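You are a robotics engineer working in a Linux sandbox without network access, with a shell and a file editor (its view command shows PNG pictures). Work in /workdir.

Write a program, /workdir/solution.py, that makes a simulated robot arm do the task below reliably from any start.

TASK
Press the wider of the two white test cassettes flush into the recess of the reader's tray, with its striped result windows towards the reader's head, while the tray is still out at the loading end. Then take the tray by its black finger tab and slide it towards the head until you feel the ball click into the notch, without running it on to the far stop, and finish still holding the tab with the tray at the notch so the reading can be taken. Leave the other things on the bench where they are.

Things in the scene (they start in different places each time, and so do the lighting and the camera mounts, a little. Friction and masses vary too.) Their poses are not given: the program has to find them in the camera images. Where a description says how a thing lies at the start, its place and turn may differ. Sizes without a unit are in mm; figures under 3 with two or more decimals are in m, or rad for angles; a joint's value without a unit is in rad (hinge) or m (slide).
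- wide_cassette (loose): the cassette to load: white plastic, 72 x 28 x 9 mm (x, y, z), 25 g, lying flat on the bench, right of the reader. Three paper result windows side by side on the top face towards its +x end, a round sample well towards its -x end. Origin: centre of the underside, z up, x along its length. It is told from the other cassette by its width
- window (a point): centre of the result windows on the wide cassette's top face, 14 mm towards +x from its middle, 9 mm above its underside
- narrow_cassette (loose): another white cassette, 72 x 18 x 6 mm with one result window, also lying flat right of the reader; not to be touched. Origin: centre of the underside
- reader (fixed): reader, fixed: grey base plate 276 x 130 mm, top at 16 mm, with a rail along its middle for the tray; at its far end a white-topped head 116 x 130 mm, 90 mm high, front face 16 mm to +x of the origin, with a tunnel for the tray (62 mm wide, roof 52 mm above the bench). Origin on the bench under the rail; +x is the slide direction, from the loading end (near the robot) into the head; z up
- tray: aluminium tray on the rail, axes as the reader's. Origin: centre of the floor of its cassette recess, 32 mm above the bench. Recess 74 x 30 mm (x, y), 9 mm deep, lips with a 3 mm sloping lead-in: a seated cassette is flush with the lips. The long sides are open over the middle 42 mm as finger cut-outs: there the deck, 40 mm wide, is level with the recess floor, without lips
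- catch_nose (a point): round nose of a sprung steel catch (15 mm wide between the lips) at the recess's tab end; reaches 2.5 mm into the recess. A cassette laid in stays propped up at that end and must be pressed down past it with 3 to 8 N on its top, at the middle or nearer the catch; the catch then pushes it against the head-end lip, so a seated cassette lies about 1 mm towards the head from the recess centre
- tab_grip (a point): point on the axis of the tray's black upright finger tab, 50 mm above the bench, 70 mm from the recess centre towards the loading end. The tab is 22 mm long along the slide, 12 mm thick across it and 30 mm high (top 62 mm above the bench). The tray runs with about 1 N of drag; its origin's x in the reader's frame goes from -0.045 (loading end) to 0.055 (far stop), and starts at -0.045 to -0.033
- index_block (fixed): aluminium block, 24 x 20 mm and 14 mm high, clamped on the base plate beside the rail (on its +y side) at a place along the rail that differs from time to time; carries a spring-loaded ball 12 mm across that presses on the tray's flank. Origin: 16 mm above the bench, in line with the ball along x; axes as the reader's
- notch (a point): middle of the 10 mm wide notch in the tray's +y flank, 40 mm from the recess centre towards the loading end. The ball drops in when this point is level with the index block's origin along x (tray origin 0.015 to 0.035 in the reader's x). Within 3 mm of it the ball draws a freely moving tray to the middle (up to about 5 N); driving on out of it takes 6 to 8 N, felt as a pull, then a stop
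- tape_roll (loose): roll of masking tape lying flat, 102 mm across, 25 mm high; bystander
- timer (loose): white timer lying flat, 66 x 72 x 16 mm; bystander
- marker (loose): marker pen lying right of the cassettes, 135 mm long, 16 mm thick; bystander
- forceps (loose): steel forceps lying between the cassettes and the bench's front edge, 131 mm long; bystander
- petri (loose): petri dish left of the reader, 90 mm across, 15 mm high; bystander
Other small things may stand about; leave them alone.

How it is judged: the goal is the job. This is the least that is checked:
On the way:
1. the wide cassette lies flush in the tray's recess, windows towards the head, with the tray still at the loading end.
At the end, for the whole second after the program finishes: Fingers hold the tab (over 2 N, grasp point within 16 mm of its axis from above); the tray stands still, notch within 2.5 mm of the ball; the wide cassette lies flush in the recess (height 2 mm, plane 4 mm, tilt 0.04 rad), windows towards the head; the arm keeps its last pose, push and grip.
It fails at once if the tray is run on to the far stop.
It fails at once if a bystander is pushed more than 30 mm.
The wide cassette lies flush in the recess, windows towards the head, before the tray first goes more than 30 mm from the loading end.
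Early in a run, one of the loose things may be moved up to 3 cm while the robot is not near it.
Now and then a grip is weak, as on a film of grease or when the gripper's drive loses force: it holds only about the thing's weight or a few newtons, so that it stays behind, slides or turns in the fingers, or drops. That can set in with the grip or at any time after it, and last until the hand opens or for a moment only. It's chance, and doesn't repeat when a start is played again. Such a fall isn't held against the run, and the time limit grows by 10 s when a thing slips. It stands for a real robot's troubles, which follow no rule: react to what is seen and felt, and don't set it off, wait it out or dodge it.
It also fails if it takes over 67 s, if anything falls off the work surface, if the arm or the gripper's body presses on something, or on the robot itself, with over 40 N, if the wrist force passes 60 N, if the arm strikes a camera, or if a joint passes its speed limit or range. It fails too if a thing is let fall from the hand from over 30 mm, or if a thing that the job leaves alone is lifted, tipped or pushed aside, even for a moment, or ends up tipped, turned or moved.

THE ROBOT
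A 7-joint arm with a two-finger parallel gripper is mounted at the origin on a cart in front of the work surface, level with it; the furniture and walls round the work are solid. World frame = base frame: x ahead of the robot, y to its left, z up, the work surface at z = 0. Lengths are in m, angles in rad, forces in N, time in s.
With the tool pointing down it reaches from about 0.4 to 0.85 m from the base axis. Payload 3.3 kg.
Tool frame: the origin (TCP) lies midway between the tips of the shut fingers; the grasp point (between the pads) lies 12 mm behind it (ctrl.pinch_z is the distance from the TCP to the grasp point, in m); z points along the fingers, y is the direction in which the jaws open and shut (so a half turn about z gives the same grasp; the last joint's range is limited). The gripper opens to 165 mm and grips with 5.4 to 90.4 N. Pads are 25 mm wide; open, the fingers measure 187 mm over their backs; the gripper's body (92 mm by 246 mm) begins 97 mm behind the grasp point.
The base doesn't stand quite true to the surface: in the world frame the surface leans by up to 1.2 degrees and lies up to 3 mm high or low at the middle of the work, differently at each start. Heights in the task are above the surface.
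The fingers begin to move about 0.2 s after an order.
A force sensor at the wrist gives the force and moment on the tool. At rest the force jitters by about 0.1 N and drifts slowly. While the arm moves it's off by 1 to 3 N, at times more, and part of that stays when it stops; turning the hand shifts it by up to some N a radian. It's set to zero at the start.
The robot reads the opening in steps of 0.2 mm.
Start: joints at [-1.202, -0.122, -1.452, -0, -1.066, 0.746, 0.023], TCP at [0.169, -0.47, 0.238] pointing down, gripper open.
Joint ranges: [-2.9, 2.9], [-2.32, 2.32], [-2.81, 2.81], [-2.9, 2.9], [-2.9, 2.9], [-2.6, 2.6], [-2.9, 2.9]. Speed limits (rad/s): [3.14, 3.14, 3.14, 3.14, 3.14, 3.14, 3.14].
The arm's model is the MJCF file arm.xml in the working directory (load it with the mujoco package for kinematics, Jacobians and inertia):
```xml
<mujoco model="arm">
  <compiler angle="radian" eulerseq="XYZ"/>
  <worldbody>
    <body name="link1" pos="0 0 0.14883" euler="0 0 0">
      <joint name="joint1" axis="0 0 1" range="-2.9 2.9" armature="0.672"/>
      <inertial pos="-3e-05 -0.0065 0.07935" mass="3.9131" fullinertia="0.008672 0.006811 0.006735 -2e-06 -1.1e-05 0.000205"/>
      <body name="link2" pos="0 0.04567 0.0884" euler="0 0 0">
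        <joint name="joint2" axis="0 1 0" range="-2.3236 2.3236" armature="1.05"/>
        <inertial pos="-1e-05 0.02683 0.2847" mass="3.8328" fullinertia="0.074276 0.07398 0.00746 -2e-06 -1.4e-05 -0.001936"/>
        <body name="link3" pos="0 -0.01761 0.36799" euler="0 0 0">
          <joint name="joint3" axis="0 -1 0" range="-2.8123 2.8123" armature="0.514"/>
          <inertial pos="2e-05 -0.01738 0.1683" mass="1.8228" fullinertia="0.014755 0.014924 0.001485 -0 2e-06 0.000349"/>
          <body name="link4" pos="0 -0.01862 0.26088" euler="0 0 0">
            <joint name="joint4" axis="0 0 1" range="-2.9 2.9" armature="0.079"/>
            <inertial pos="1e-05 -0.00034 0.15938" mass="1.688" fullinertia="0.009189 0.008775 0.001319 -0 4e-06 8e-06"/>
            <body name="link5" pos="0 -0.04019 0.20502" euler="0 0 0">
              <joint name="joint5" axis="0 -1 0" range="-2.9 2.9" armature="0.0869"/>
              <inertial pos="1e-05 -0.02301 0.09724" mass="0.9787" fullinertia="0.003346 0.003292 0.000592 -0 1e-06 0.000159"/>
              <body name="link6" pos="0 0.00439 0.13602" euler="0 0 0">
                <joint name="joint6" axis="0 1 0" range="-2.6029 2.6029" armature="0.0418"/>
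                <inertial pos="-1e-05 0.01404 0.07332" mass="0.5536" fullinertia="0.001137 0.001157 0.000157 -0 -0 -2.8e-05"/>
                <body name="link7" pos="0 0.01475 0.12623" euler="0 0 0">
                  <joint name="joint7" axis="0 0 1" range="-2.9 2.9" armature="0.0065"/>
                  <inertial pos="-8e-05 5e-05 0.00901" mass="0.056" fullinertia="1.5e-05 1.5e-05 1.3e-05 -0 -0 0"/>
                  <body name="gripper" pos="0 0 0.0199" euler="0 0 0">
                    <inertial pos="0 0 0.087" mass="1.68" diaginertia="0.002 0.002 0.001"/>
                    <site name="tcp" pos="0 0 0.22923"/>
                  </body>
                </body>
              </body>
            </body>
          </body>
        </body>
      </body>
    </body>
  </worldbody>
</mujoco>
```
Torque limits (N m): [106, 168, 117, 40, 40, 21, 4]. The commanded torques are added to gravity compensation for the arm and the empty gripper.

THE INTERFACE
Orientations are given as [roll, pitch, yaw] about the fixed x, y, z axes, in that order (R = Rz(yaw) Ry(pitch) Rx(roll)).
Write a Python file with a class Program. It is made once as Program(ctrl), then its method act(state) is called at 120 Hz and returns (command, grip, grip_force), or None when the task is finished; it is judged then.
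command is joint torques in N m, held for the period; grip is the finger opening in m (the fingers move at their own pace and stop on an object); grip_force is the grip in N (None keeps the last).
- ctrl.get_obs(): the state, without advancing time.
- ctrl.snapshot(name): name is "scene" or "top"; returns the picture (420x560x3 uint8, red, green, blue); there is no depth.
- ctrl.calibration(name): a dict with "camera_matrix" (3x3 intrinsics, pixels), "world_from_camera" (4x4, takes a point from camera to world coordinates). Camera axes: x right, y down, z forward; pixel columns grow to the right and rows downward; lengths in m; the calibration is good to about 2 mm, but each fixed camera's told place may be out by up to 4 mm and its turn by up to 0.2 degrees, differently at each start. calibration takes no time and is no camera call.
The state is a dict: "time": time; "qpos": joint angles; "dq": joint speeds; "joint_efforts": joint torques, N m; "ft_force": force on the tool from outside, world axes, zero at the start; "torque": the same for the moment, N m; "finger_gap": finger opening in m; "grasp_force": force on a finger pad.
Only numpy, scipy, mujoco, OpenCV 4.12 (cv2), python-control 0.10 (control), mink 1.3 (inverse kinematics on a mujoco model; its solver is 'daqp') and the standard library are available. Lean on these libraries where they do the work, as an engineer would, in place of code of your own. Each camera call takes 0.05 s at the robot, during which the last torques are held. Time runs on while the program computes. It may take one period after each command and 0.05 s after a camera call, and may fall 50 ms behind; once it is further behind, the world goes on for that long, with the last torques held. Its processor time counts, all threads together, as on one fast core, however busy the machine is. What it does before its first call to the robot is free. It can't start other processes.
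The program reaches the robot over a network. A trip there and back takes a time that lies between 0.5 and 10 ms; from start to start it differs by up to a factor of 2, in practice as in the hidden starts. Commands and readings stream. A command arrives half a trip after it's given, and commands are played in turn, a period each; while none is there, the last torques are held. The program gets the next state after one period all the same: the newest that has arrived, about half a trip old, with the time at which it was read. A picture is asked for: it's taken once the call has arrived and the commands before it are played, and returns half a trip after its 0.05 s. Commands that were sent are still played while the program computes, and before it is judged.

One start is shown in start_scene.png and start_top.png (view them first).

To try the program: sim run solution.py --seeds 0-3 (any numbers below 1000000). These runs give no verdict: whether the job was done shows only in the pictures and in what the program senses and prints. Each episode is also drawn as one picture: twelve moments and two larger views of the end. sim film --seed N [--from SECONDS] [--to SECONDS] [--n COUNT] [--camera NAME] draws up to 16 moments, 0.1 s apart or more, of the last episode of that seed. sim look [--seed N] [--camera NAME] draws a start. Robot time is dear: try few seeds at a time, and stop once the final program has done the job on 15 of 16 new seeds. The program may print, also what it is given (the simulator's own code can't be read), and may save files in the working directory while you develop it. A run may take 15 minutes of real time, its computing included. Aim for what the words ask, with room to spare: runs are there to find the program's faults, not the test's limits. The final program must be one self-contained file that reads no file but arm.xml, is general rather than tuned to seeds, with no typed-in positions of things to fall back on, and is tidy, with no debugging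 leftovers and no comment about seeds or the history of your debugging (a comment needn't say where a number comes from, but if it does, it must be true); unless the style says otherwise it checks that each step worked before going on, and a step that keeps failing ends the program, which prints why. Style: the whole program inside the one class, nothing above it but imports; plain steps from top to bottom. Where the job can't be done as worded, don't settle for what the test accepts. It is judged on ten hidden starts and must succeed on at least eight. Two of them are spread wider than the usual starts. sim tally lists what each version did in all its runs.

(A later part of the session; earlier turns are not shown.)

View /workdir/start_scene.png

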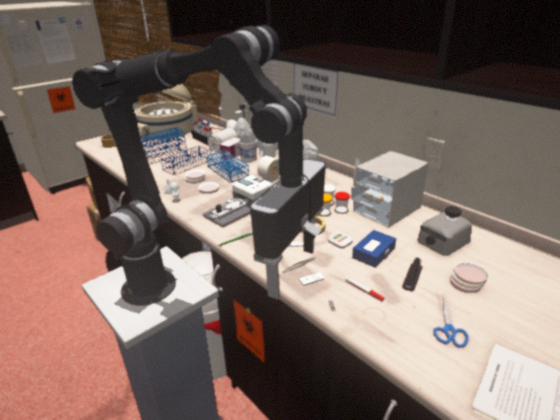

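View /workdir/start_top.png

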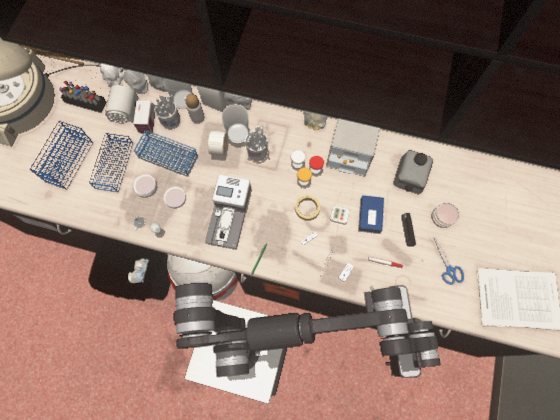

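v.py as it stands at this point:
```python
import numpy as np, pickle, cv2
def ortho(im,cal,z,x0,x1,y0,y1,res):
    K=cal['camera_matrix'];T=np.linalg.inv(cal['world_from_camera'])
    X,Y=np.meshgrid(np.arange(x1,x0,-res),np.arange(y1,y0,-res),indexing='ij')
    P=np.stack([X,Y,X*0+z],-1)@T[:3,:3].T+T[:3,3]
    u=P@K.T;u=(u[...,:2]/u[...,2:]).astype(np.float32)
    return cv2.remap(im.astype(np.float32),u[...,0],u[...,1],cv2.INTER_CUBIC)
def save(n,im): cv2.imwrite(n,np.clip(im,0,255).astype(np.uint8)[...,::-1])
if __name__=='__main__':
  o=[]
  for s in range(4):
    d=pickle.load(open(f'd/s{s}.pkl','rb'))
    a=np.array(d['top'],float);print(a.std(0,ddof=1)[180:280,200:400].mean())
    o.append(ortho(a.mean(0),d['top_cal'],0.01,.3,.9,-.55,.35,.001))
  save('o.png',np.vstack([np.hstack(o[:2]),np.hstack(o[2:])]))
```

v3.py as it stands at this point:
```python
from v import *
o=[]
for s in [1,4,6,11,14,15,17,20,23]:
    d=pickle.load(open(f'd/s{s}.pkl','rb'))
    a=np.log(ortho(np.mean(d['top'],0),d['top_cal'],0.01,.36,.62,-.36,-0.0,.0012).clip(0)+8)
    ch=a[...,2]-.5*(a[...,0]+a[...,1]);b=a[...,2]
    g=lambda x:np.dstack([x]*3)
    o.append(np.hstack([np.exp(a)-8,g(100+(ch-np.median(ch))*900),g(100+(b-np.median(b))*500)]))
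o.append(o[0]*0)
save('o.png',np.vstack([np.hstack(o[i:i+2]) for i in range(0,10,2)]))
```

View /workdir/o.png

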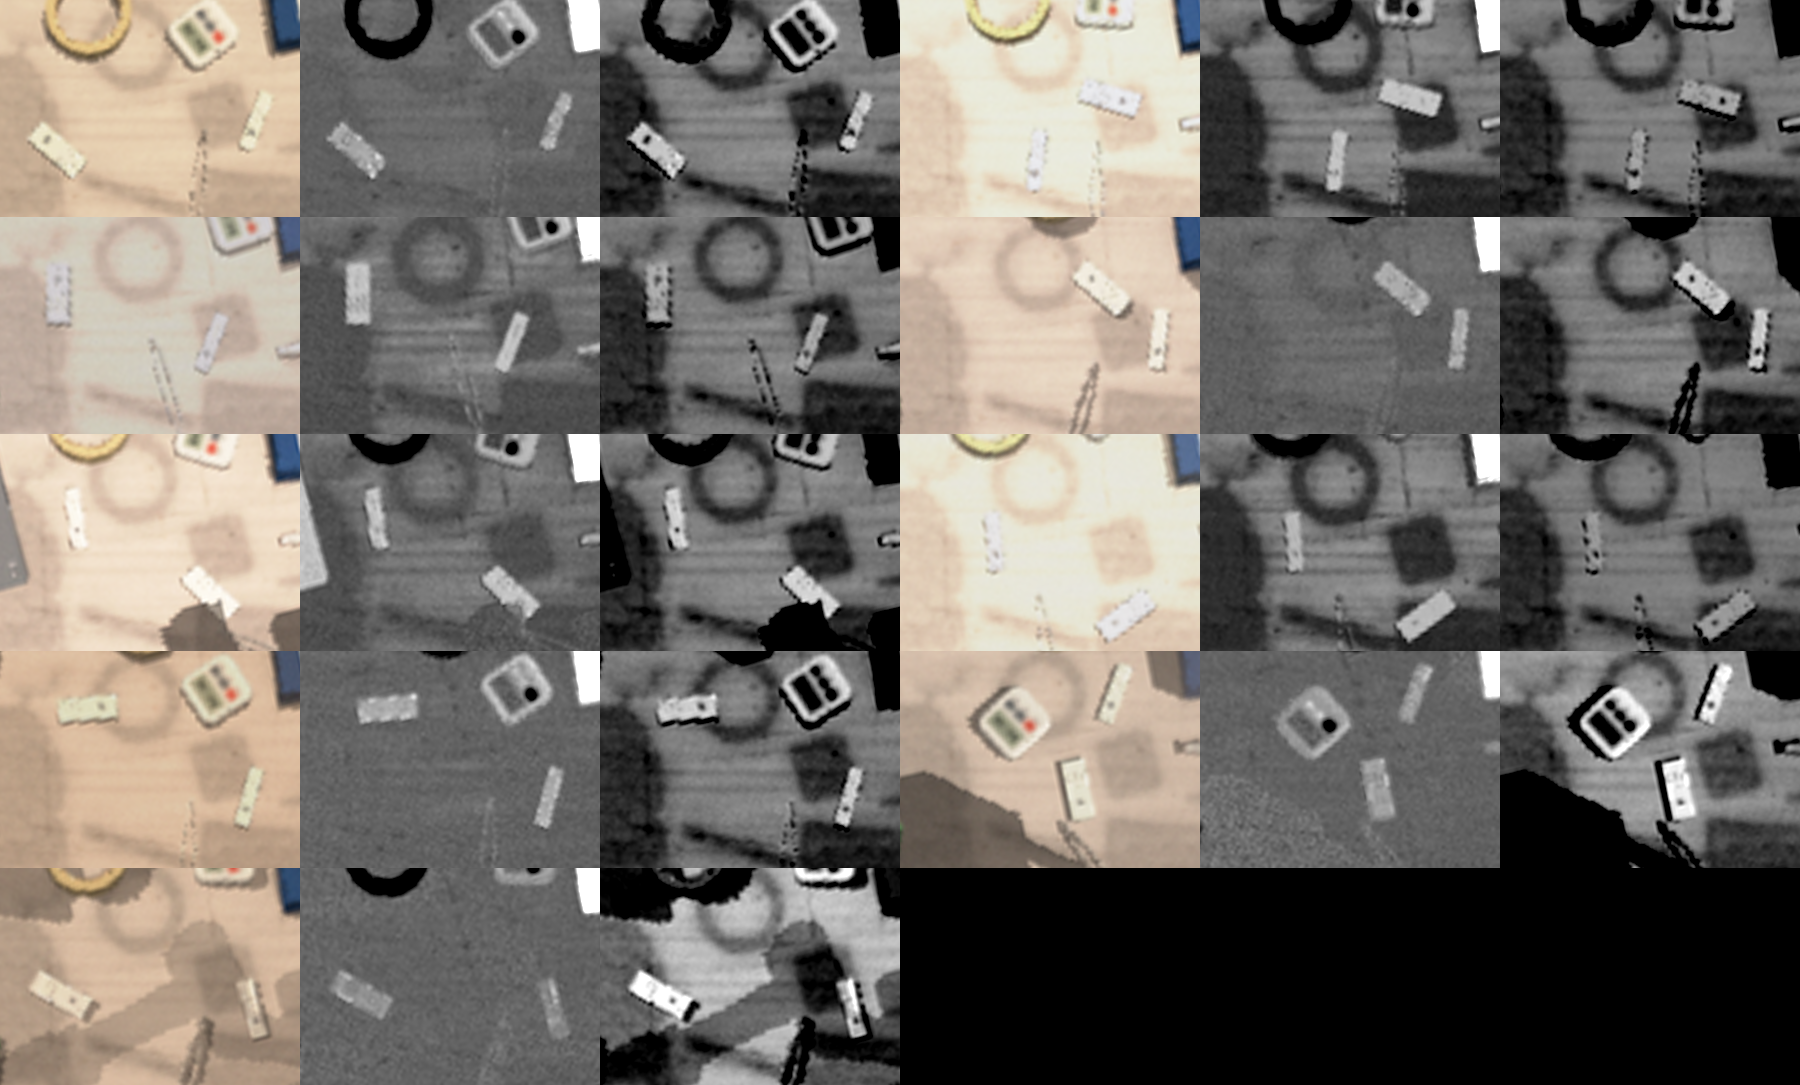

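```bash
cd /workdir; cat > r1.py <<'E'
from v import *
from scipy import ndimage as ni, optimize as op
def proj(P,cal):
    T=np.linalg.inv(cal['world_from_camera']);u=(P@T[:3,:3].T+T[:3,3])@cal['camera_matrix'].T;return u[...,:2]/u[...,2:]
def W(p,P):
    c,s=np.cos(p[2]),np.sin(p[2]);return P@np.array([[c,s,0],[-s,c,0],[0,0,1]])+[p[0],p[1],0]
def samp(im,u): return ni.map_coordinates(im,[u[...,1],u[...,0]],order=1)
def seg(a,b,n):
    a,b=np.array(a)/1e3,np.array(b)/1e3;P=np.linspace(a,b,int(np.linalg.norm(b-a)/.003));return P,np.tile(np.r_[n,0]*.003,(len(P),1))
E=[seg((-135,65,16),(0,65,16),(0,1)),seg((-135,-65,0),(10,-65,0),(0,-1)),seg((-138,-62,0),(-138,62,0),(-1,0))]
P=np.vstack([e[0] for e in E]);N=np.vstack([e[1] for e in E])
if __name__=='__main__':
  R={}
  for s in range(24):
    d=pickle.load(open(f'd/s{s}.pkl','rb'));cal=d['top_cal'];im=np.mean(d['top'],0);g=ni.gaussian_filter(np.log(im.mean(2)+8),.5)
    o=ni.gaussian_filter(ortho(g,cal,.05,.36,.53,0,.35,.002),3);i,j=np.unravel_index(o.argmin(),o.shape);tab=np.array([.53-i*.002,.35-j*.002])
    f=lambda p:-np.tanh((samp(g,proj(W(p,P+N),cal))-samp(g,proj(W(p,P-N),cal)))/.5).mean()
    c=[np.r_[tab+k*np.array([np.cos(a),np.sin(a)]),a] for a in np.arange(-.6,.6,.03) for k in(.105,.11,.115)]
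    p=min(c,key=f);r=op.minimize(f,p,method='Nelder-Mead',options=dict(initial_simplex=p+np.vstack([[0,0,0],np.diag([.002,.002,.02])]),xatol=1e-5));R[s]=r.x;print(s,r.x,r.fun)
  pickle.dump(R,open('d/R.pkl','wb'))
  out=[]
  for z in(.016,.036,.09):
    X,Y=np.meshgrid(np.arange(.16,-.16,-.0005),np.arange(.09,-.09,-.0005),indexing='ij');A=0
    for s in R:
        d=pickle.load(open(f'd/s{s}.pkl','rb'));u=proj(W(R[s],np.dstack([X,Y,X*0+z])),d['top_cal']).astype('f')
        A=A+cv2.remap(np.mean(d['top'],0),u[...,0],u[...,1],cv2.INTER_CUBIC)/24
    out.append(A)
  import matplotlib.pyplot as plt
  f,a=plt.subplots(1,3,figsize=(20,12))
  for x,A in zip(a,out):x.imshow(A.clip(0,255)/255,extent=(90,-90,-160,160));x.set_yticks(range(-160,160,10));x.set_xticks(range(-90,90,10));x.grid(alpha=.25)
  plt.tight_layout();plt.savefig('p.png',dpi=95)
E
python3 r1.py
```

View /workdir/p.png

```text
0 [ 0.5715087   0.16352333 -0.19229753] -0.5278880807509991
1 [0.49547405 0.25157402 0.32284709] -0.4857814004819481
2 [ 0.58681301  0.15881312 -0.15165014] -0.4761966660224415
3 [0.51790322 0.14442854 0.2546825 ] -0.452675096547597
4 [0.54940702 0.14662138 0.04657517] -0.5779469973616752
5 [0.56621894 0.10475663 0.24191878] -0.513520869719753
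6 [0.51222625 0.16708197 0.0068216 ] -0.45947266506722767
7 [0.58030044 0.13772484 0.2685986 ] -0.5649733257453823
8 [ 0.52038299  0.25520904 -0.03557645] -0.4608817010964828
9 [ 0.63783437  0.15202843 -0.41026789] -0.1067271621368789
10 [ 0.59797631  0.1362264  -0.12011281] -0.4062156039198174
11 [0.56984082 0.19924945 0.32913907] -0.4373341175466035
12 [ 0.49392126  0.28277674 -0.09857919] -0.5855027558548832
13 [0.57285932 0.15910289 0.06172543] -0.4610367135115391
14 [0.561379   0.06296433 0.2630264 ] -0.4632521068657132
15 [0.5713303  0.20971302 0.47255411] -0.09529129077502656
16 [ 0.5734752   0.17266648 -0.01155912] -0.5317145800969524
17 [0.6275712  0.06460877 0.44842223] -0.11063756323826267
18 [0.57668683 0.23209834 0.68782889] -0.10983518447831381
19 [0.55083306 0.23516676 0.10707058] -0.4648795816362922
20 [ 0.52144087  0.18530338 -0.13166464] -0.3383994114738046
21 [0.57663672 0.18888421 0.18783166] -0.4817919549985697
22 [0.59483917 0.07928659 0.15632328] -0.5451998607896074
23 [ 0.57283927  0.0933281  -0.13766126] -0.359600116569415
```

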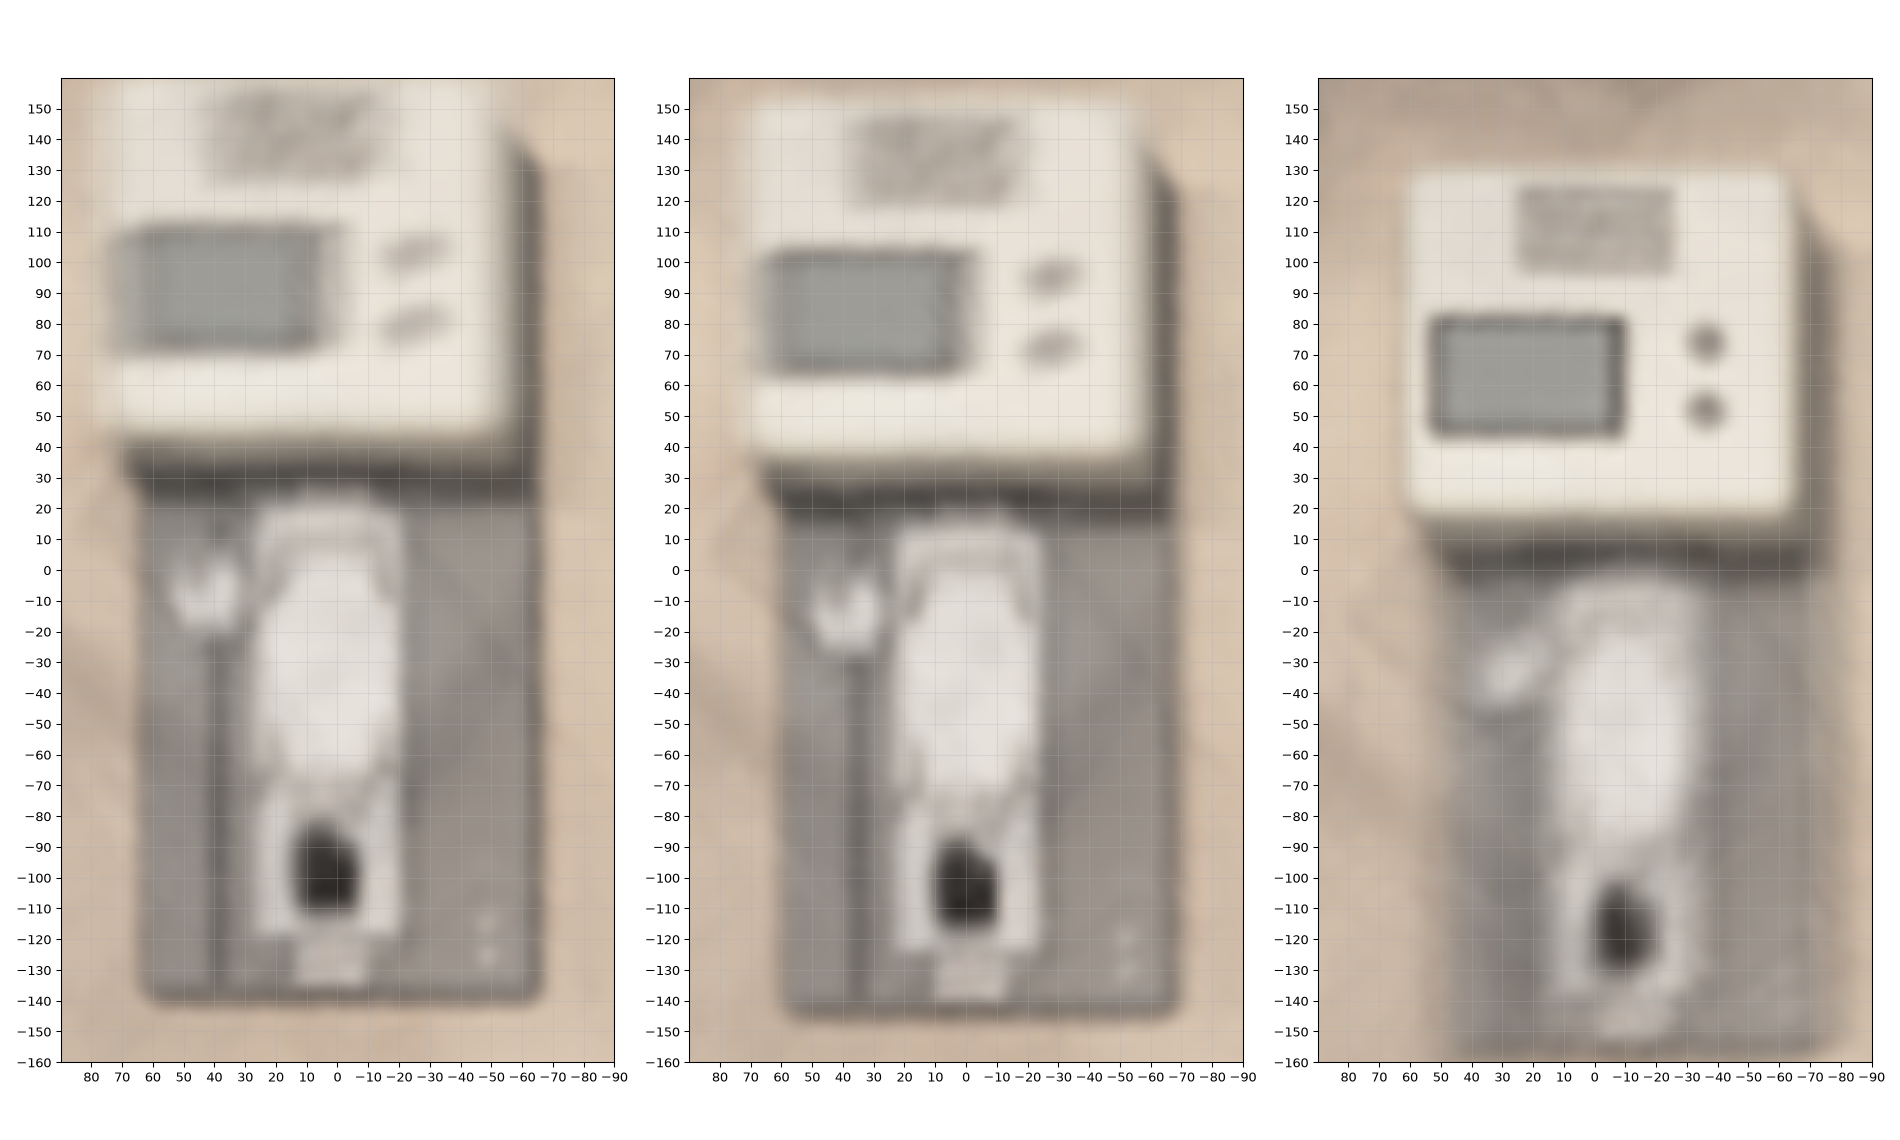

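```bash
cd /workdir; cat > solution.py <<'E'
from collections import deque

import cv2
import mink
import mujoco
import numpy as np
from scipy import ndimage, optimize, special


class Program:
    """Loads the wide cassette into the reader's tray and slides the tray to the notch.

    The steps are generators that yield one command per control period. A pose is
    (x, y, z, yaw); the hand always points down, its jaws closing across the yaw direction.
    """

    DT = 1 / 120
    TRIES = 4

    # Sizes of the things, in m.
    LENGTH, WIDTH, THICKNESS = 0.072, 0.028, 0.009
    WELL_X = -0.018
    FLOOR_Z = 0.032
    TAB_X, TAB_Z, TAB_LENGTH, TAB_THICKNESS = -0.070, 0.050, 0.022, 0.012
    NOTCH_X = -0.040
    LOADING_END = -0.045
    FIRST_NOTCH, LAST_NOTCH = 0.015, 0.035
    PAD_WIDTH = 0.025

    # Joint friction: dry in N m, viscous in N m s.
    DRY = np.array([1.7, 3.5, 3.5, 0.55, 0.85, 0.5, 0.04])
    VISCOUS = np.array([1.5, 2.0, 1.5, 0.5, 0.5, 0.3, 0.28])

    def __init__(self, ctrl):
        self.ctrl = ctrl
        self.model = mujoco.MjModel.from_xml_path("arm.xml")
        self.data = mujoco.MjData(self.model)
        self.ik = mink.Configuration(self.model)
        self.hand_task = mink.FrameTask("tcp", "site", position_cost=1.0, orientation_cost=0.5)
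        self.posture_task = mink.PostureTask(self.model, cost=1e-3)
        calibration = ctrl.calibration("top")
        camera_from_world = np.linalg.inv(calibration["world_from_camera"])
        self.projection = calibration["camera_matrix"] @ camera_from_world[:3]
        self.speeds = deque([np.zeros(7)] * 3, maxlen=3)
        self.forces = deque(maxlen=16)
        self.steps = self.job()

    def act(self, state):
        self.state = state
        self.speeds.append(np.array(state["dq"]))
        self.forces.append(np.array(state["ft_force"]))
        self.data.qpos[:] = state["qpos"]
        mujoco.mj_forward(self.model, self.data)
        self.tcp = self.data.site("tcp").xpos.copy()
        try:
            return next(self.steps, None)
        except RuntimeError as reason:
            print(f"Stopped: {reason}")
            return None

    # ------------------------------------------------------------------ the job

    def job(self):
        self.start_servo()
        picture = yield from self.take_picture()
        self.seen_reader = self.find_reader(picture)
        yield from self.feel_reader(self.find_tray(picture))
        yield from self.load_cassette()
        yield from self.slide_to_notch()

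    def feel_reader(self, tray_x):
        """Three light touches locate the reader, and with it the camera's error."""
        self.reader = self.seen_reader.copy()
        along, across, up = self.axes(self.reader)
        tab_x = tray_x + self.TAB_X

        # Across the rail: the inside of one pad against the side of the tab.
        self.opening = 0.046
        yield from self.move(self.at_reader(tab_x, 0, 0.095), swing=True)
        yield from self.move(self.at_reader(tab_x, 0, 0.049))
        point = yield from self.touch(across, 0.034, "the side of the tab")
        reach = (self.state["finger_gap"] - self.TAB_THICKNESS) / 2
        self.reader[:3] += across * (self.in_reader(point)[1] - reach)

        # Height: shut fingertips on the floor of the recess.
        yield from self.move(self.at_reader(tab_x, 0, 0.080))
        self.opening = 0.0
        yield from self.move(self.at_reader(tray_x, 0, 0.075))
        yield from self.move(self.at_reader(tray_x, 0, 0.046))
        point = yield from self.touch(-up, 0.028, "the floor of the recess")
        self.reader[2] = point[2] - self.FLOOR_Z

        # Along the rail: nudge the tab back until the tray rests on its loading stop.
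        behind_tab = self.TAB_X + (self.TAB_LENGTH + self.PAD_WIDTH) / 2
        yield from self.move(self.at_reader(tray_x, 0, 0.052))
        yield from self.move(self.at_reader(tray_x + behind_tab + 0.011, 0, 0.052))
        point = yield from self.touch(-along, 0.040, "the loading stop", force=6.0)
        self.reader[:3] += along * (self.in_reader(point)[0] - behind_tab - self.LOADING_END)
        yield from self.move(self.at_reader(self.LOADING_END + behind_tab + 0.008, 0, 0.052))

        seen = self.to_world(self.to_pixel(self.seen_reader[:3]), self.reader[2])
        self.camera_error = seen - self.reader[:3]
        print("reader", self.reader, "error", self.camera_error, "tray", tray_x)

    def look(self, attempt=0):
        """Swing the arm out of the camera's way, to the left or to the right, and take a picture."""
        yield from self.rise(0.11)
        bearing = self.start_bearing if attempt % 2 else self.bearing(self.reader) + 0.6
        aside = [0.45 * np.cos(bearing), 0.45 * np.sin(bearing), 0.17, bearing]
        yield from self.move(aside, swing=True)
        yield from self.wait(0.1)
        return (yield from self.take_picture())

    def load_cassette(self):
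        picture = yield from self.look()
        cassette = self.find_cassette(picture)
        print("cassette", cassette)
        yield from self.pick(cassette)
        yield from self.place(self.LOADING_END)
        yield from self.press(self.LOADING_END)

    def pick(self, cassette):
        pixel = self.to_pixel(cassette[:3])
        x, y, _ = cassette[:3] - self.camera_error
        bearing = self.bearing(cassette)
        yaw = bearing + self.wrap(cassette[3] - bearing)
        self.opening = self.WIDTH + 0.014
        yield from self.move([x, y, 0.11, yaw], swing=True)
        yield from self.move([x, y, 0.018, yaw])
        point = yield from self.touch([0, 0, -1], 0.035, "the bench")
        x, y, _ = self.to_world(pixel, point[2] + self.THICKNESS / 2) - self.camera_error
        yield from self.move([x, y, point[2] + 0.002, yaw])
        yield from self.grip(0.0, 30.0)
        print("gap", self.state["finger_gap"], self.tcp - self.goal[:3], point)
        yield from self.rise(0.058)

    def place(self, tray_x):
        x = tray_x + 0.0015
        yield from self.move(self.at_reader(x, -0.12, 0.058))
        yield from self.move(self.at_reader(x, 0, 0.050))
        point = yield from self.touch([0, 0, -1], 0.025, "the recess", force=12.0, speed=0.012)
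        print("placed", self.in_reader(point))
        yield from self.grip(self.WIDTH + 0.010)
        yield from self.rise(0.062)

    def press(self, tray_x):
        yield from self.grip(0.0)
        yield from self.move(self.at_reader(tray_x - 0.012, 0, 0.054))
        point = yield from self.touch([0, 0, -1], 0.028, "the cassette", force=14.0, speed=0.015)
        print("pressed", self.in_reader(point))

    def slide_to_notch(self):
        picture = yield from self.look()
        tray_x = self.find_tray(picture)
        print("tray", tray_x, "notch", self.find_notch(picture))
        along = self.axes(self.reader)[0]
        self.opening = 0.034
        z = self.TAB_Z - 0.008
        yield from self.move(self.at_reader(tray_x + self.TAB_X, 0, 0.095), swing=True)
        yield from self.move(self.at_reader(tray_x + self.TAB_X, 0, z))
        yield from self.grip(0.0, 30.0)
        yield from self.move(self.at_reader(self.FIRST_NOTCH - 0.010 + self.TAB_X, 0, z), speed=0.04)
        ahead = yield from self.touch(along, 0.037, "the notch", force=3.5, speed=0.008)
        behind = yield from self.touch(-along, 0.010, "the notch", force=7, speed=0.008)
        print(self.in_reader(ahead) - self.TAB_X, self.in_reader(behind) - self.TAB_X)
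        yield from self.move([*(ahead + behind) / 2, self.goal[3]])
        yield from self.wait(0.5)

    # ------------------------------------------------------------------ seeing

    def take_picture(self):
        """Mean of three frames, while joint friction holds the resting arm."""
        yield np.zeros(7), self.opening, self.grip_force
        return np.mean([self.ctrl.snapshot("top") for _ in range(3)], axis=0, dtype=np.float32)

    def find_reader(self, picture):
        """Finds the dark screen on the head, then fits the edges of screen, plate and tray."""
        grey = picture.mean(axis=2)
        edges = self.edges(
            ((-138, 65, 16), (0, 65, 16), (0, 1)),
            ((-138, -65, 0), (10, -65, 0), (0, -1)),
            ((-142, -61, 0), (-142, 61, 0), (-1, 0)),
            ((39, -8, 90), (39, 52, 90), (-1, 0)),
            ((79, -8, 90), (79, 52, 90), (1, 0)),
            ((41, 54, 90), (77, 54, 90), (0, 1)),
            ((41, -10, 90), (77, -10, 90), (0, -1)))

        def cost(p):
            return -self.edge_score(grey, edges, [p[0], p[1], 0, p[2]])

        fits = []
        screens = self.rectangles(-np.log(grey + 8), (0.040, 0.064), 0.090, np.arange(-0.9, 0.91, 0.1))
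        for screen in screens[:4]:
            poses = [screen + [0, 0, 0, turn] for turn in np.arange(-0.16, 0.17, 0.02)]
            start = min((np.r_[self.transform(p, [-0.059, -0.022, 0])[:2], p[3]] for p in poses), key=cost)
            simplex = start + np.vstack([np.zeros(3), np.diag([0.003, 0.003, 0.02])])
            fits.append(optimize.minimize(cost, start, method="Nelder-Mead",
                                          options={"initial_simplex": simplex}))
        best = min(fits, key=lambda fit: fit.fun)
        self.dbg = [round(f.fun, 2) for f in fits]
        if -best.fun < 0.3:
            raise RuntimeError("the reader is not to be seen")
        return np.array([best.x[0], best.x[1], 0.0, best.x[2]])

    def find_tray(self, picture):
        """The tray's x along the rail, from the two ends of the tab and the tray's rear edge."""
        edges = self.edges(
            ((-81, -6, 32), (-81, 6, 32), (-1, 0)),
            ((-59, -6, 62), (-59, 6, 62), (1, 0)),
            ((-78, -6, 32), (-62, -6, 32), (0, -1)),
            ((-78, 6, 62), (-62, 6, 62), (0, 1)),
            ((-89, 12, 32), (-89, 21, 32), (1, 0)),
            ((-89, -21, 32), (-89, -14, 32), (1, 0)))
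        return self.find_on_rail(picture, edges, self.LOADING_END - 0.004, 0.055)

    def find_notch(self, picture):
        """The tray's x at which the ball will click in, from the two ends of the index block."""
        edges = self.edges(
            ((-12, 30, 30), (-12, 48, 30), (1, 0)),
            ((12, 30, 30), (12, 48, 30), (-1, 0)))
        first, last = self.FIRST_NOTCH + self.NOTCH_X, self.LAST_NOTCH + self.NOTCH_X
        return self.find_on_rail(picture, edges, first - 0.005, last + 0.005) - self.NOTCH_X

    def find_on_rail(self, picture, edges, first, last):
        grey, reader = picture.mean(axis=2), self.seen_reader
        return max(np.arange(first, last, 0.0005),
                   key=lambda x: self.edge_score(grey, edges + [x, 0, 0], reader))

    def find_cassette(self, picture):
        """The wide cassette on the bench: bluer than the wood, in light and shadow alike."""
        logs = np.log(picture + 8)
        blueness = logs[..., 2] - 0.7 * logs[..., 0] - 0.3 * logs[..., 1]
        yaws = np.arange(0, np.pi, np.pi / 18)
        self.dbg = []
        found = None
        for guess in self.rectangles(blueness, (self.LENGTH, self.WIDTH), self.THICKNESS / 2, yaws)[:5]:
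            pose, length, width, misfit = self.fit_rectangle(blueness, guess)
            self.dbg.append(np.r_[length * 1e3, width * 1e3, misfit].round(2))
            if abs(length - self.LENGTH) < 0.007 and 0.025 < width < 0.035 and misfit < 0.35 and found is None:
                turned = pose + [0, 0, 0, np.pi]
                wells = [self.well_score(picture, p) for p in (pose, turned)]
                self.dbg.append(np.sort(wells).round(3))
                found = pose if wells[0] > wells[1] else turned
        return found

    def well_score(self, picture, pose):
        """How much darker than its surroundings the cassette is where the sample well should be."""
        grey = np.log(picture.mean(axis=2) + 8)
        shifts = np.arange(-0.002, 0.0021, 0.001)
        centres = np.array([[[self.WELL_X + x, y, self.THICKNESS / 2]] for x in shifts for y in shifts])
        angles = np.arange(12) * np.pi / 6
        circle = np.c_[np.cos(angles), np.sin(angles), np.zeros(12)]
        spot = self.sample(grey, self.transform(pose, centres + 0.002 * circle)).mean(axis=1)
        ring = self.sample(grey, self.transform(pose, centres + 0.009 * circle))
        return np.max(np.percentile(ring, 30, axis=1) - spot)

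    def rectangles(self, image, size, z, yaws):
        """Poses of rectangles at height z that are brighter than all round them, best first."""
        step, cells = 0.003, 300
        centre = self.to_world(self.to_pixel([0.6, 0.0, z]), z)
        line = (np.arange(cells) - cells / 2) * step
        grid = np.dstack([*np.meshgrid(line, line), np.zeros((cells, cells))])
        a, b = (round(side / 2 / step) for side in size)
        inner = [(i, j) for i in (3 - a, 0, a - 3) for j in (3 - b, b - 3)]
        outer = [(i, j) for i in (3 - a, 0, a - 3) for j in (-b - 2, b + 2)] + [(-a - 3, 0), (a + 3, 0)]
        peaks = []
        for yaw in yaws:
            frame = [*centre, yaw]
            along, across, _ = self.axes(frame) * step
            plane = np.c_[np.r_[along, 0], np.r_[across, 0], np.r_[self.transform(frame, grid[0, 0]), 1]]
            view = cv2.warpPerspective(image, self.projection @ plane, (cells, cells),
                                       flags=cv2.INTER_LINEAR | cv2.WARP_INVERSE_MAP,
                                       borderMode=cv2.BORDER_REPLICATE)
            view = cv2.blur(view, (5, 3))
            inside = np.min([np.roll(view, shift, (1, 0)) for shift in inner], axis=0)
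            outside = np.max([np.roll(view, shift, (1, 0)) for shift in outer], axis=0)
            score = inside - outside
            for row, column in np.argwhere((score > 0) & (score == cv2.dilate(score, np.ones((11, 11))))):
                peaks.append((score[row, column], np.r_[self.transform(frame, grid[row, column]), yaw]))
        poses = []
        for _, pose in sorted(peaks, key=lambda peak: -peak[0])[:80]:
            if all(np.linalg.norm(pose[:2] - other[:2]) > 0.025 for other in poses):
                poses.append(pose)
        return poses

    def fit_rectangle(self, image, guess):
        """Fits a blurred cassette-sized rectangle to the pixels: pose, length, width, misfit."""
        pixels = np.mgrid[-16:17, -16:17].reshape(2, -1).T + self.to_pixel(guess[:3]).astype(int)
        points = self.to_world(pixels, guess[2])
        near = np.all(np.abs((points - guess[:3]) @ self.axes(guess).T) < [0.047, 0.024, 1], axis=1)
        points, values = points[near], image[pixels[near, 1], pixels[near, 0]]
        values = (values - values.mean()) / values.std()

        def residual(p):
            pose = [p[0], p[1], guess[2], p[2]]
            local = ((points - pose[:3]) @ self.axes(pose).T)[:, :2]
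            cover = special.ndtr((p[3:] / 2 - np.abs(local)) / 0.002).prod(axis=1)
            basis = np.c_[cover, np.ones(len(cover)), local * (1 - cover[:, None])]
            return basis @ np.linalg.lstsq(basis, values, rcond=None)[0] - values

        start = [guess[0], guess[1], guess[3], self.LENGTH, self.WIDTH]
        fit = optimize.least_squares(residual, start, x_scale=[1, 1, 30, 1, 1], max_nfev=15)
        x, y, yaw, length, width = fit.x
        return np.array([x, y, guess[2], yaw]), length, width, np.mean(fit.fun ** 2)

    @staticmethod
    def edges(*segments):
        """Points on the bright and dark sides of edges given as (from, to, bright side), in mm."""
        bright, dark = [], []
        for start, end, side in segments:
            points = np.linspace(start, end, int(np.linalg.norm(np.subtract(end, start)) / 2) + 1)
            bright.append(points + 2.5 * np.r_[side, 0])
            dark.append(points - 2.5 * np.r_[side, 0])
        return np.array([np.vstack(bright), np.vstack(dark)]) / 1000

    def edge_score(self, grey, edges, pose):
        bright, dark = self.sample(grey, self.transform(pose, edges))
        return np.tanh((bright - dark) / 80).mean()

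    def sample(self, image, points):
        pixels = self.to_pixel(points)
        return ndimage.map_coordinates(image, [pixels[..., 1], pixels[..., 0]], order=1)

    # ------------------------------------------------------------------ geometry

    def to_pixel(self, points):
        p = np.asarray(points) @ self.projection[:, :3].T + self.projection[:, 3]
        return p[..., :2] / p[..., 2:]

    def to_world(self, pixels, z):
        """Where the rays through these pixels meet the height z."""
        inverse = np.linalg.inv(self.projection[:, :3])
        eye = -inverse @ self.projection[:, 3]
        rays = pixels @ inverse[:, :2].T + inverse[:, 2]
        return eye + rays * (z - eye[2]) / rays[..., 2:]

    @staticmethod
    def axes(pose):
        c, s = np.cos(pose[3]), np.sin(pose[3])
        return np.array([[c, s, 0], [-s, c, 0], [0, 0, 1]])

    def transform(self, pose, points):
        return np.asarray(points) @ self.axes(pose) + pose[:3]

    def at_reader(self, x, y, z):
        """Hand pose at a point of the reader's frame, jaws across the rail."""
        return np.r_[self.transform(self.reader, [x, y, z]), self.reader[3]]

    def in_reader(self, point):
        return self.axes(self.reader) @ (point[:3] - self.reader[:3])

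    @staticmethod
    def bearing(point):
        return np.arctan2(point[1], point[0])

    @staticmethod
    def wrap(angle):
        return (angle + np.pi) % (2 * np.pi) - np.pi

    # ------------------------------------------------------------------ moving

    def move(self, target, speed=0.45, swing=False):
        """Minimum-jerk move, in a straight line or swinging round the base."""
        start, end = self.goal.copy(), np.array(target, dtype=float)
        distance, turn = np.linalg.norm(end[:3] - start[:3]), abs(end[3] - start[3])
        twist = abs(end[3] - self.bearing(end) - start[3] + self.bearing(start))
        duration = max(0.2 + 1.6 * np.sqrt(distance), distance / speed, twist / 1.25, 0.9 * np.sqrt(turn))
        if swing:
            for pose in (start, end):
                pose[:2] = np.hypot(*pose[:2]), self.bearing(pose)
        for u in np.linspace(0, 1, round(duration / self.DT) + 1)[1:]:
            self.goal = start + (end - start) * u ** 3 * (10 - 15 * u + 6 * u ** 2)
            if swing:
                self.goal[:2] = self.goal[0] * np.cos(self.goal[1]), self.goal[0] * np.sin(self.goal[1])
            yield self.servo()

    def rise(self, height):
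        yield from self.move([*self.goal[:2], self.reader[2] + height, self.goal[3]])

    def touch(self, direction, distance, what, force=4.0, speed=0.02):
        """Advances until something resists with this force, and returns where the TCP is then."""
        yield from self.wait(0.15)
        rest = np.mean(self.forces, axis=0)
        travelled, pace = 0.0, 0.0
        while (rest - np.mean(list(self.forces)[-4:], axis=0)) @ direction < force:
            if travelled > distance:
                raise RuntimeError(f"did not feel {what}")
            pace = min(speed, pace + 0.2 * self.DT)
            travelled += pace * self.DT
            self.goal[:3] += np.multiply(direction, pace * self.DT)
            yield self.servo()
        return self.tcp

    def grip(self, opening, force=None):
        """Orders the fingers and waits until they have come to rest."""
        self.opening, self.grip_force = opening, force or self.grip_force
        yield from self.wait(0.3)
        for _ in range(15):
            gap = self.state["finger_gap"]
            yield from self.wait(0.1)
            if abs(self.state["finger_gap"] - gap) < 0.0005:
                break

    def wait(self, duration):
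        for _ in range(round(duration / self.DT)):
            yield self.servo()

    def start_servo(self):
        q = np.array(self.state["qpos"])
        self.ik.update(q)
        self.posture_task.set_target(q)
        self.goal = np.r_[self.tcp, q[0] - q[6]]
        self.start_bearing = self.bearing(self.tcp)
        self.opening, self.grip_force = self.state["finger_gap"], 30.0
        self.wanted_speed, self.integral = np.zeros(7), np.zeros(7)
        for _ in range(5):
            self.solve_ik()

    def solve_ik(self):
        """Steps the wanted joint angles to the goal pose, and returns their speeds."""
        rotation = mink.SO3.from_rpy_radians(0.0, np.pi, self.goal[3])
        self.hand_task.set_target(mink.SE3.from_rotation_and_translation(rotation, self.goal[:3]))
        speed = mink.solve_ik(self.ik, [self.hand_task, self.posture_task], self.DT, "daqp")
        self.ik.integrate_inplace(speed, self.DT)
        return speed

    def servo(self):
        """One command towards the goal pose: inertia-weighted PID with friction compensation."""
        speed = self.solve_ik()
        acceleration = np.clip((speed - self.wanted_speed) / self.DT, -6, 6)
        self.wanted_speed = speed
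        error = self.ik.q - self.state["qpos"]
        # Averaging readings two periods apart cancels the arm's 30 Hz vibration.
        speed_error = speed - (self.speeds[0] + self.speeds[2]) / 2
        inertia = np.zeros((7, 7))
        for row, unit in zip(inertia, np.eye(7)):
            mujoco.mj_mulM(self.model, self.data, row, unit)
        spring = 200 * inertia @ error + np.array([0, 0, 0, 15, 15, 10, 4]) * error
        self.integral = np.clip(self.integral + 4 * spring * self.DT, -self.DRY, self.DRY)
        friction = 0.8 * self.DRY * np.tanh((speed + 5 * error) / 0.01) + self.VISCOUS * speed
        torque = inertia @ (acceleration + 22 * speed_error) + spring + self.integral + friction
        return torque, self.opening, self.grip_force
E
cat > tv.py <<'E'
import os;os.environ['OMP_NUM_THREADS']='1'
import pickle,numpy as np,time,cv2
from solution import Program
np.set_printoptions(precision=4,suppress=True,linewidth=200)
class C:
    def __init__(s,c):s.c=c
    def calibration(s,n):return s.c
if __name__=='__main__':
  A=[0,0,0,0];T=[]
  def view(p,im,pose,xs,ys,z,r=.0005):
    X,Y=np.meshgrid(np.arange(xs[1]-r/2,xs[0],-r),np.arange(ys[1]-r/2,ys[0],-r),indexing='ij');u=p.to_pixel(p.transform(pose,np.dstack([X,Y,X*0+z]))).astype('f');return cv2.remap(im,u[...,0],u[...,1],cv2.INTER_CUBIC)
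  for s in range(24):
    d=pickle.load(open(f'd/s{s}.pkl','rb'));p=Program(C(d['top_cal']));im=np.mean(d['top'],0,dtype='f')
    t=time.process_time();r=p.seen_reader=p.find_reader(im);tx,nx=p.find_tray(im),p.find_notch(im);print(s,r,np.array(p.dbg),'%.4f %.4f t=%.2f'%(tx,nx,time.process_time()-t))
    t=time.process_time();c=p.find_cassette(im);print('     ',c,*p.dbg,'t=%.2f'%(time.process_time()-t))
    sh=lambda x:np.r_[p.transform(r,[x,0,0]),r[3]]
    A[0]+=view(p,im,sh(tx),(-.1,.06),(-.04,.04),.032)/24;A[1]+=view(p,im,sh(nx-.04),(-.03,.03),(.02,.06),.03)/24;A[2]+=view(p,im,r,(0,.14),(-.07,.07),.09)/24
    A[3]+=(view(p,im,c,(-.045,.045),(-.025,.025),.0045)-150)*2.5/24
  import matplotlib.pyplot as plt
  f,a=plt.subplots(1,4,figsize=(20,10))
  for x,i,e in zip(a,A,[(40,-40,-100,60),(60,20,-30,30),(70,-70,0,140),(25,-25,-45,45)]):x.imshow(i.clip(0,255)/255,extent=e);x.set_yticks(range(e[2],e[3],5));x.grid(alpha=.25)
  plt.tight_layout();plt.savefig('p.png',dpi=90)
E
python3 tv.py
```

View /workdir/p.png

```text
0 [ 0.5761  0.1628  0.     -0.1924] [-0.6  -0.07 -0.2  -0.26] -0.0395 0.0305 t=0.10
      [ 0.4205 -0.1789  0.0045  5.1422] [72.97 29.17  0.09] [0.014 0.219] [72.97 17.39  0.09] [67.65 46.69  0.76] [126.14  33.09   0.61] [ 85.95 356.72   0.85] t=0.09
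1 [0.4999 0.2522 0.     0.3152] [-0.08 -0.2  -0.55 -0.09] -0.0385 0.0205 t=0.09
      [ 0.4422 -0.0682  0.0045  3.9975] [73.69 28.18  0.11] [-0.009  0.262] [63.58 37.51  0.04] [71.39 16.61  0.11] [56.94 27.99  0.32] [77.24 32.94  0.92] t=0.09
2 [ 0.5914  0.1593  0.     -0.1332] [-0.09 -0.21 -0.53 -0.2 ] -0.0420 0.0260 t=0.10
      [ 0.4219 -0.38    0.0045  3.0945] [71.67 28.16  0.06] [0.021 0.152] [71.43 17.27  0.14] [68.55 25.12  0.84] [60.35 22.94  0.93] [67.44 34.88  0.79] t=0.09
3 [0.5213 0.1456 0.     0.2532] [-0.59 -0.2  -0.22 -0.09] -0.0355 0.0230 t=0.09
      [ 0.5435 -0.157   0.0045  1.785 ] [73.49 25.98  0.79] [69.   28.05  0.14] [0.072 0.202] [84.3  31.88  0.8 ] [71.55 17.26  0.18] [49.19 30.02  0.14] t=0.09
4 [0.5532 0.1472 0.     0.0493] [-0.67 -0.07 -0.22 -0.13] -0.0345 0.0215 t=0.09
      [ 0.5054 -0.2522  0.0045  1.2664] [71.68 27.76  0.07] [-0.013  0.2  ] [79.04 25.6   0.8 ] [56.78 30.77  0.57] [79.11 33.37  0.96] [70.02 18.04  0.21] t=0.09
5 [0.5695 0.105  0.     0.2336] [-0.64 -0.22 -0.16 -0.14] -0.0370 0.0220 t=0.09
      [ 0.4848 -0.1417  0.0045  1.0645] [71.57 28.05  0.1 ] [0.019 0.147] [85.15 32.59  0.13] [72.01 17.74  0.11] [ 66.41 370.76   0.3 ] [76.04 24.27  0.16] t=0.10
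6 [0.5173 0.167  0.     0.0018] [-0.53 -0.12 -0.1  -0.21] -0.0365 0.0335 t=0.09
      [ 0.5313 -0.069   0.0045  3.1519] [74.19 28.36  0.05] [0.009 0.116] [90.18 30.18  0.2 ] [64.84 29.68  0.67] [72.63 18.02  0.07] [67.67 31.4   0.28] t=0.09
7 [0.5846 0.1385 0.     0.2618] [-0.08 -0.58 -0.12 -0.21] -0.0405 0.0270 t=0.10
      [ 0.4281 -0.0566  0.0045  0.515 ] [73.34 28.68  0.02] [-0.009  0.293] [73.54 18.35  0.02] [71.56 16.93  0.91] [87.14 31.88  0.71] [64.43 30.58  0.85] t=0.09
8 [ 0.5248  0.2556  0.     -0.0343] [-0.59 -0.22 -0.15 -0.05] -0.0400 0.0300 t=0.09
      [ 0.4188 -0.2285  0.0045  2.7372] [71.29 28.5   0.13] [0.007 0.158] [71.88 17.71  0.2 ] [76.17 32.73  0.76] [60.9  37.29  0.11] [ 56.76 851.5    0.9 ] t=0.09
9 [0.5229 0.1632 0.     0.222 ] [-0.13 -0.21 -0.18 -0.57] -0.0440 0.0280 t=0.09
      [ 0.6083 -0.1973  0.0045  4.7455] [72.17 27.99  0.07] [-0.006  0.106] [71.83 17.24  0.12] [276.95  46.71   0.76] [69.97 25.36  0.65] [63.14 26.01  0.14] t=0.09
10 [ 0.6019  0.1351  0.     -0.1289] [-0.54 -0.19 -0.12 -0.07] -0.0400 0.0235 t=0.09
      [ 0.5091 -0.2665  0.0045  3.7311] [72.73 28.53  0.1 ] [0.004 0.208] [72.21 17.13  0.18] [70.52 22.65  0.92] [80.68 31.56  0.19] [64.23 35.49  0.46] t=0.09
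11 [0.5727 0.2002 0.     0.3341] [-0.19 -0.18 -0.49 -0.17] -0.0455 0.0200 t=0.09
      [ 0.537  -0.2425  0.0045  4.0041] [71.8  28.64  0.07] [0.033 0.224] [70.93 28.36  0.68] [69.38 34.24  0.83] [71.99 17.09  0.08] [68.93 39.4   0.43] t=0.09
12 [ 0.4977  0.2831  0.     -0.0941] [-0.67 -0.23 -0.2  -0.09] -0.0350 0.0220 t=0.09
      [ 0.5278 -0.1847  0.0045  1.1817] [72.59 28.92  0.07] [-0.008  0.202] [72.76 18.48  0.07] [67.09 27.09  0.73] [70.41 36.76  0.75] [62.69 46.25  0.83] t=0.09
13 [0.5772 0.1594 0.     0.0578] [-0.57 -0.18 -0.09 -0.06] -0.0390 0.0165 t=0.09
      [ 0.6263 -0.0528  0.0045  0.0466] [72.55 27.3   0.07] [0.017 0.227] [71.87 17.58  0.07] [67.9  34.52  0.15] [47.58 30.94  0.16] [89.76 30.43  0.21] t=0.09
14 [0.5641 0.0634 0.     0.2597] [-0.62 -0.19 -0.21 -0.14] -0.0375 0.0265 t=0.09
      [ 0.4323 -0.2534  0.0045  0.8798] [72.   26.36  0.17] [0.019 0.152] [71.23 17.73  0.13] [108.27  29.05   0.81] [68.48 27.51  0.77] [91.23 39.56  0.81] t=0.10
15 [ 0.4699  0.2269  0.     -0.1844] [-0.58 -0.09 -0.07 -0.11] -0.0395 0.0255 t=0.09
      [ 0.4046 -0.2713  0.0045  5.3634] [87.16 31.91  0.18] [72.53 26.88  0.1 ] [-0.009  0.11 ] [88.41 26.4   0.24] [88.28 16.7   0.37] [68.78 17.1   0.35] t=0.09
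16 [ 0.5781  0.1732  0.     -0.0074] [-0.63 -0.22 -0.12 -0.08] -0.0445 0.0270 t=0.09
      [ 0.4953 -0.2028  0.0045  1.603 ] [71.58 28.78  0.11] [0.01  0.171] [74.17 26.24  0.81] [55.56 29.28  0.93] [70.32 17.18  0.09] [ 63.27 434.02   0.33] t=0.10
17 [ 0.5255  0.088   0.     -0.2007] [-0.09 -0.5  -0.1  -0.16] -0.0340 0.0260 t=0.09
      [ 0.5535 -0.1047  0.0045  1.6677] [71.81 28.65  0.07] [0.009 0.204] [72.11 18.1   0.04] [63.07 38.26  0.07] [109.08  67.73   0.89] [91.97 11.22  0.1 ] t=0.09
18 [ 0.4662  0.2446  0.     -0.1825] [-0.58 -0.14 -0.07 -0.07] -0.0450 0.0280 t=0.09
      [ 0.4366 -0.244   0.0045  3.092 ] [71.88 27.39  0.08] [0.004 0.265] [81.42 24.99  0.76] [71.26 17.56  0.08] [62.6  38.51  0.12] [58.35 23.05  0.34] t=0.09
19 [0.5544 0.2357 0.     0.106 ] [-0.55 -0.14 -0.21 -0.08] -0.0460 0.0240 t=0.11
      [ 0.4065 -0.119   0.0045  1.5057] [72.36 28.68  0.05] [-0.005  0.284] [72.14 18.15  0.06] [79.45 33.42  0.53] [71.39 32.48  0.9 ] [91.66 33.38  0.61] t=0.10
20 [ 0.5241  0.1846  0.     -0.1348] [-0.12 -0.14 -0.38 -0.07] -0.0345 0.0220 t=0.09
      [ 0.4565 -0.2138  0.0045  0.1851] [72.83 29.44  0.07] [0.038 0.196] [72.34 18.96  0.06] [62.09 37.97  0.05] [88.99 74.52  0.49] [68.24 17.56  0.29] t=0.09
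Traceback (most recent call last):
  File "/workdir/tv.py", line 14, in <module>
    t=time.process_time();r=p.seen_reader=p.find_reader(im);tx,nx=p.find_tray(im),p.find_notch(im);print(s,r,np.array(p.dbg),'%.4f %.4f t=%.2f'%(tx,nx,time.process_time()-t))
                                          ~~~~~~~~~~~~~^^^^
  File "/workdir/solution.py", line 202, in find_reader
    raise RuntimeError("the reader is not to be seen")
RuntimeError: the reader is not to be seen
```

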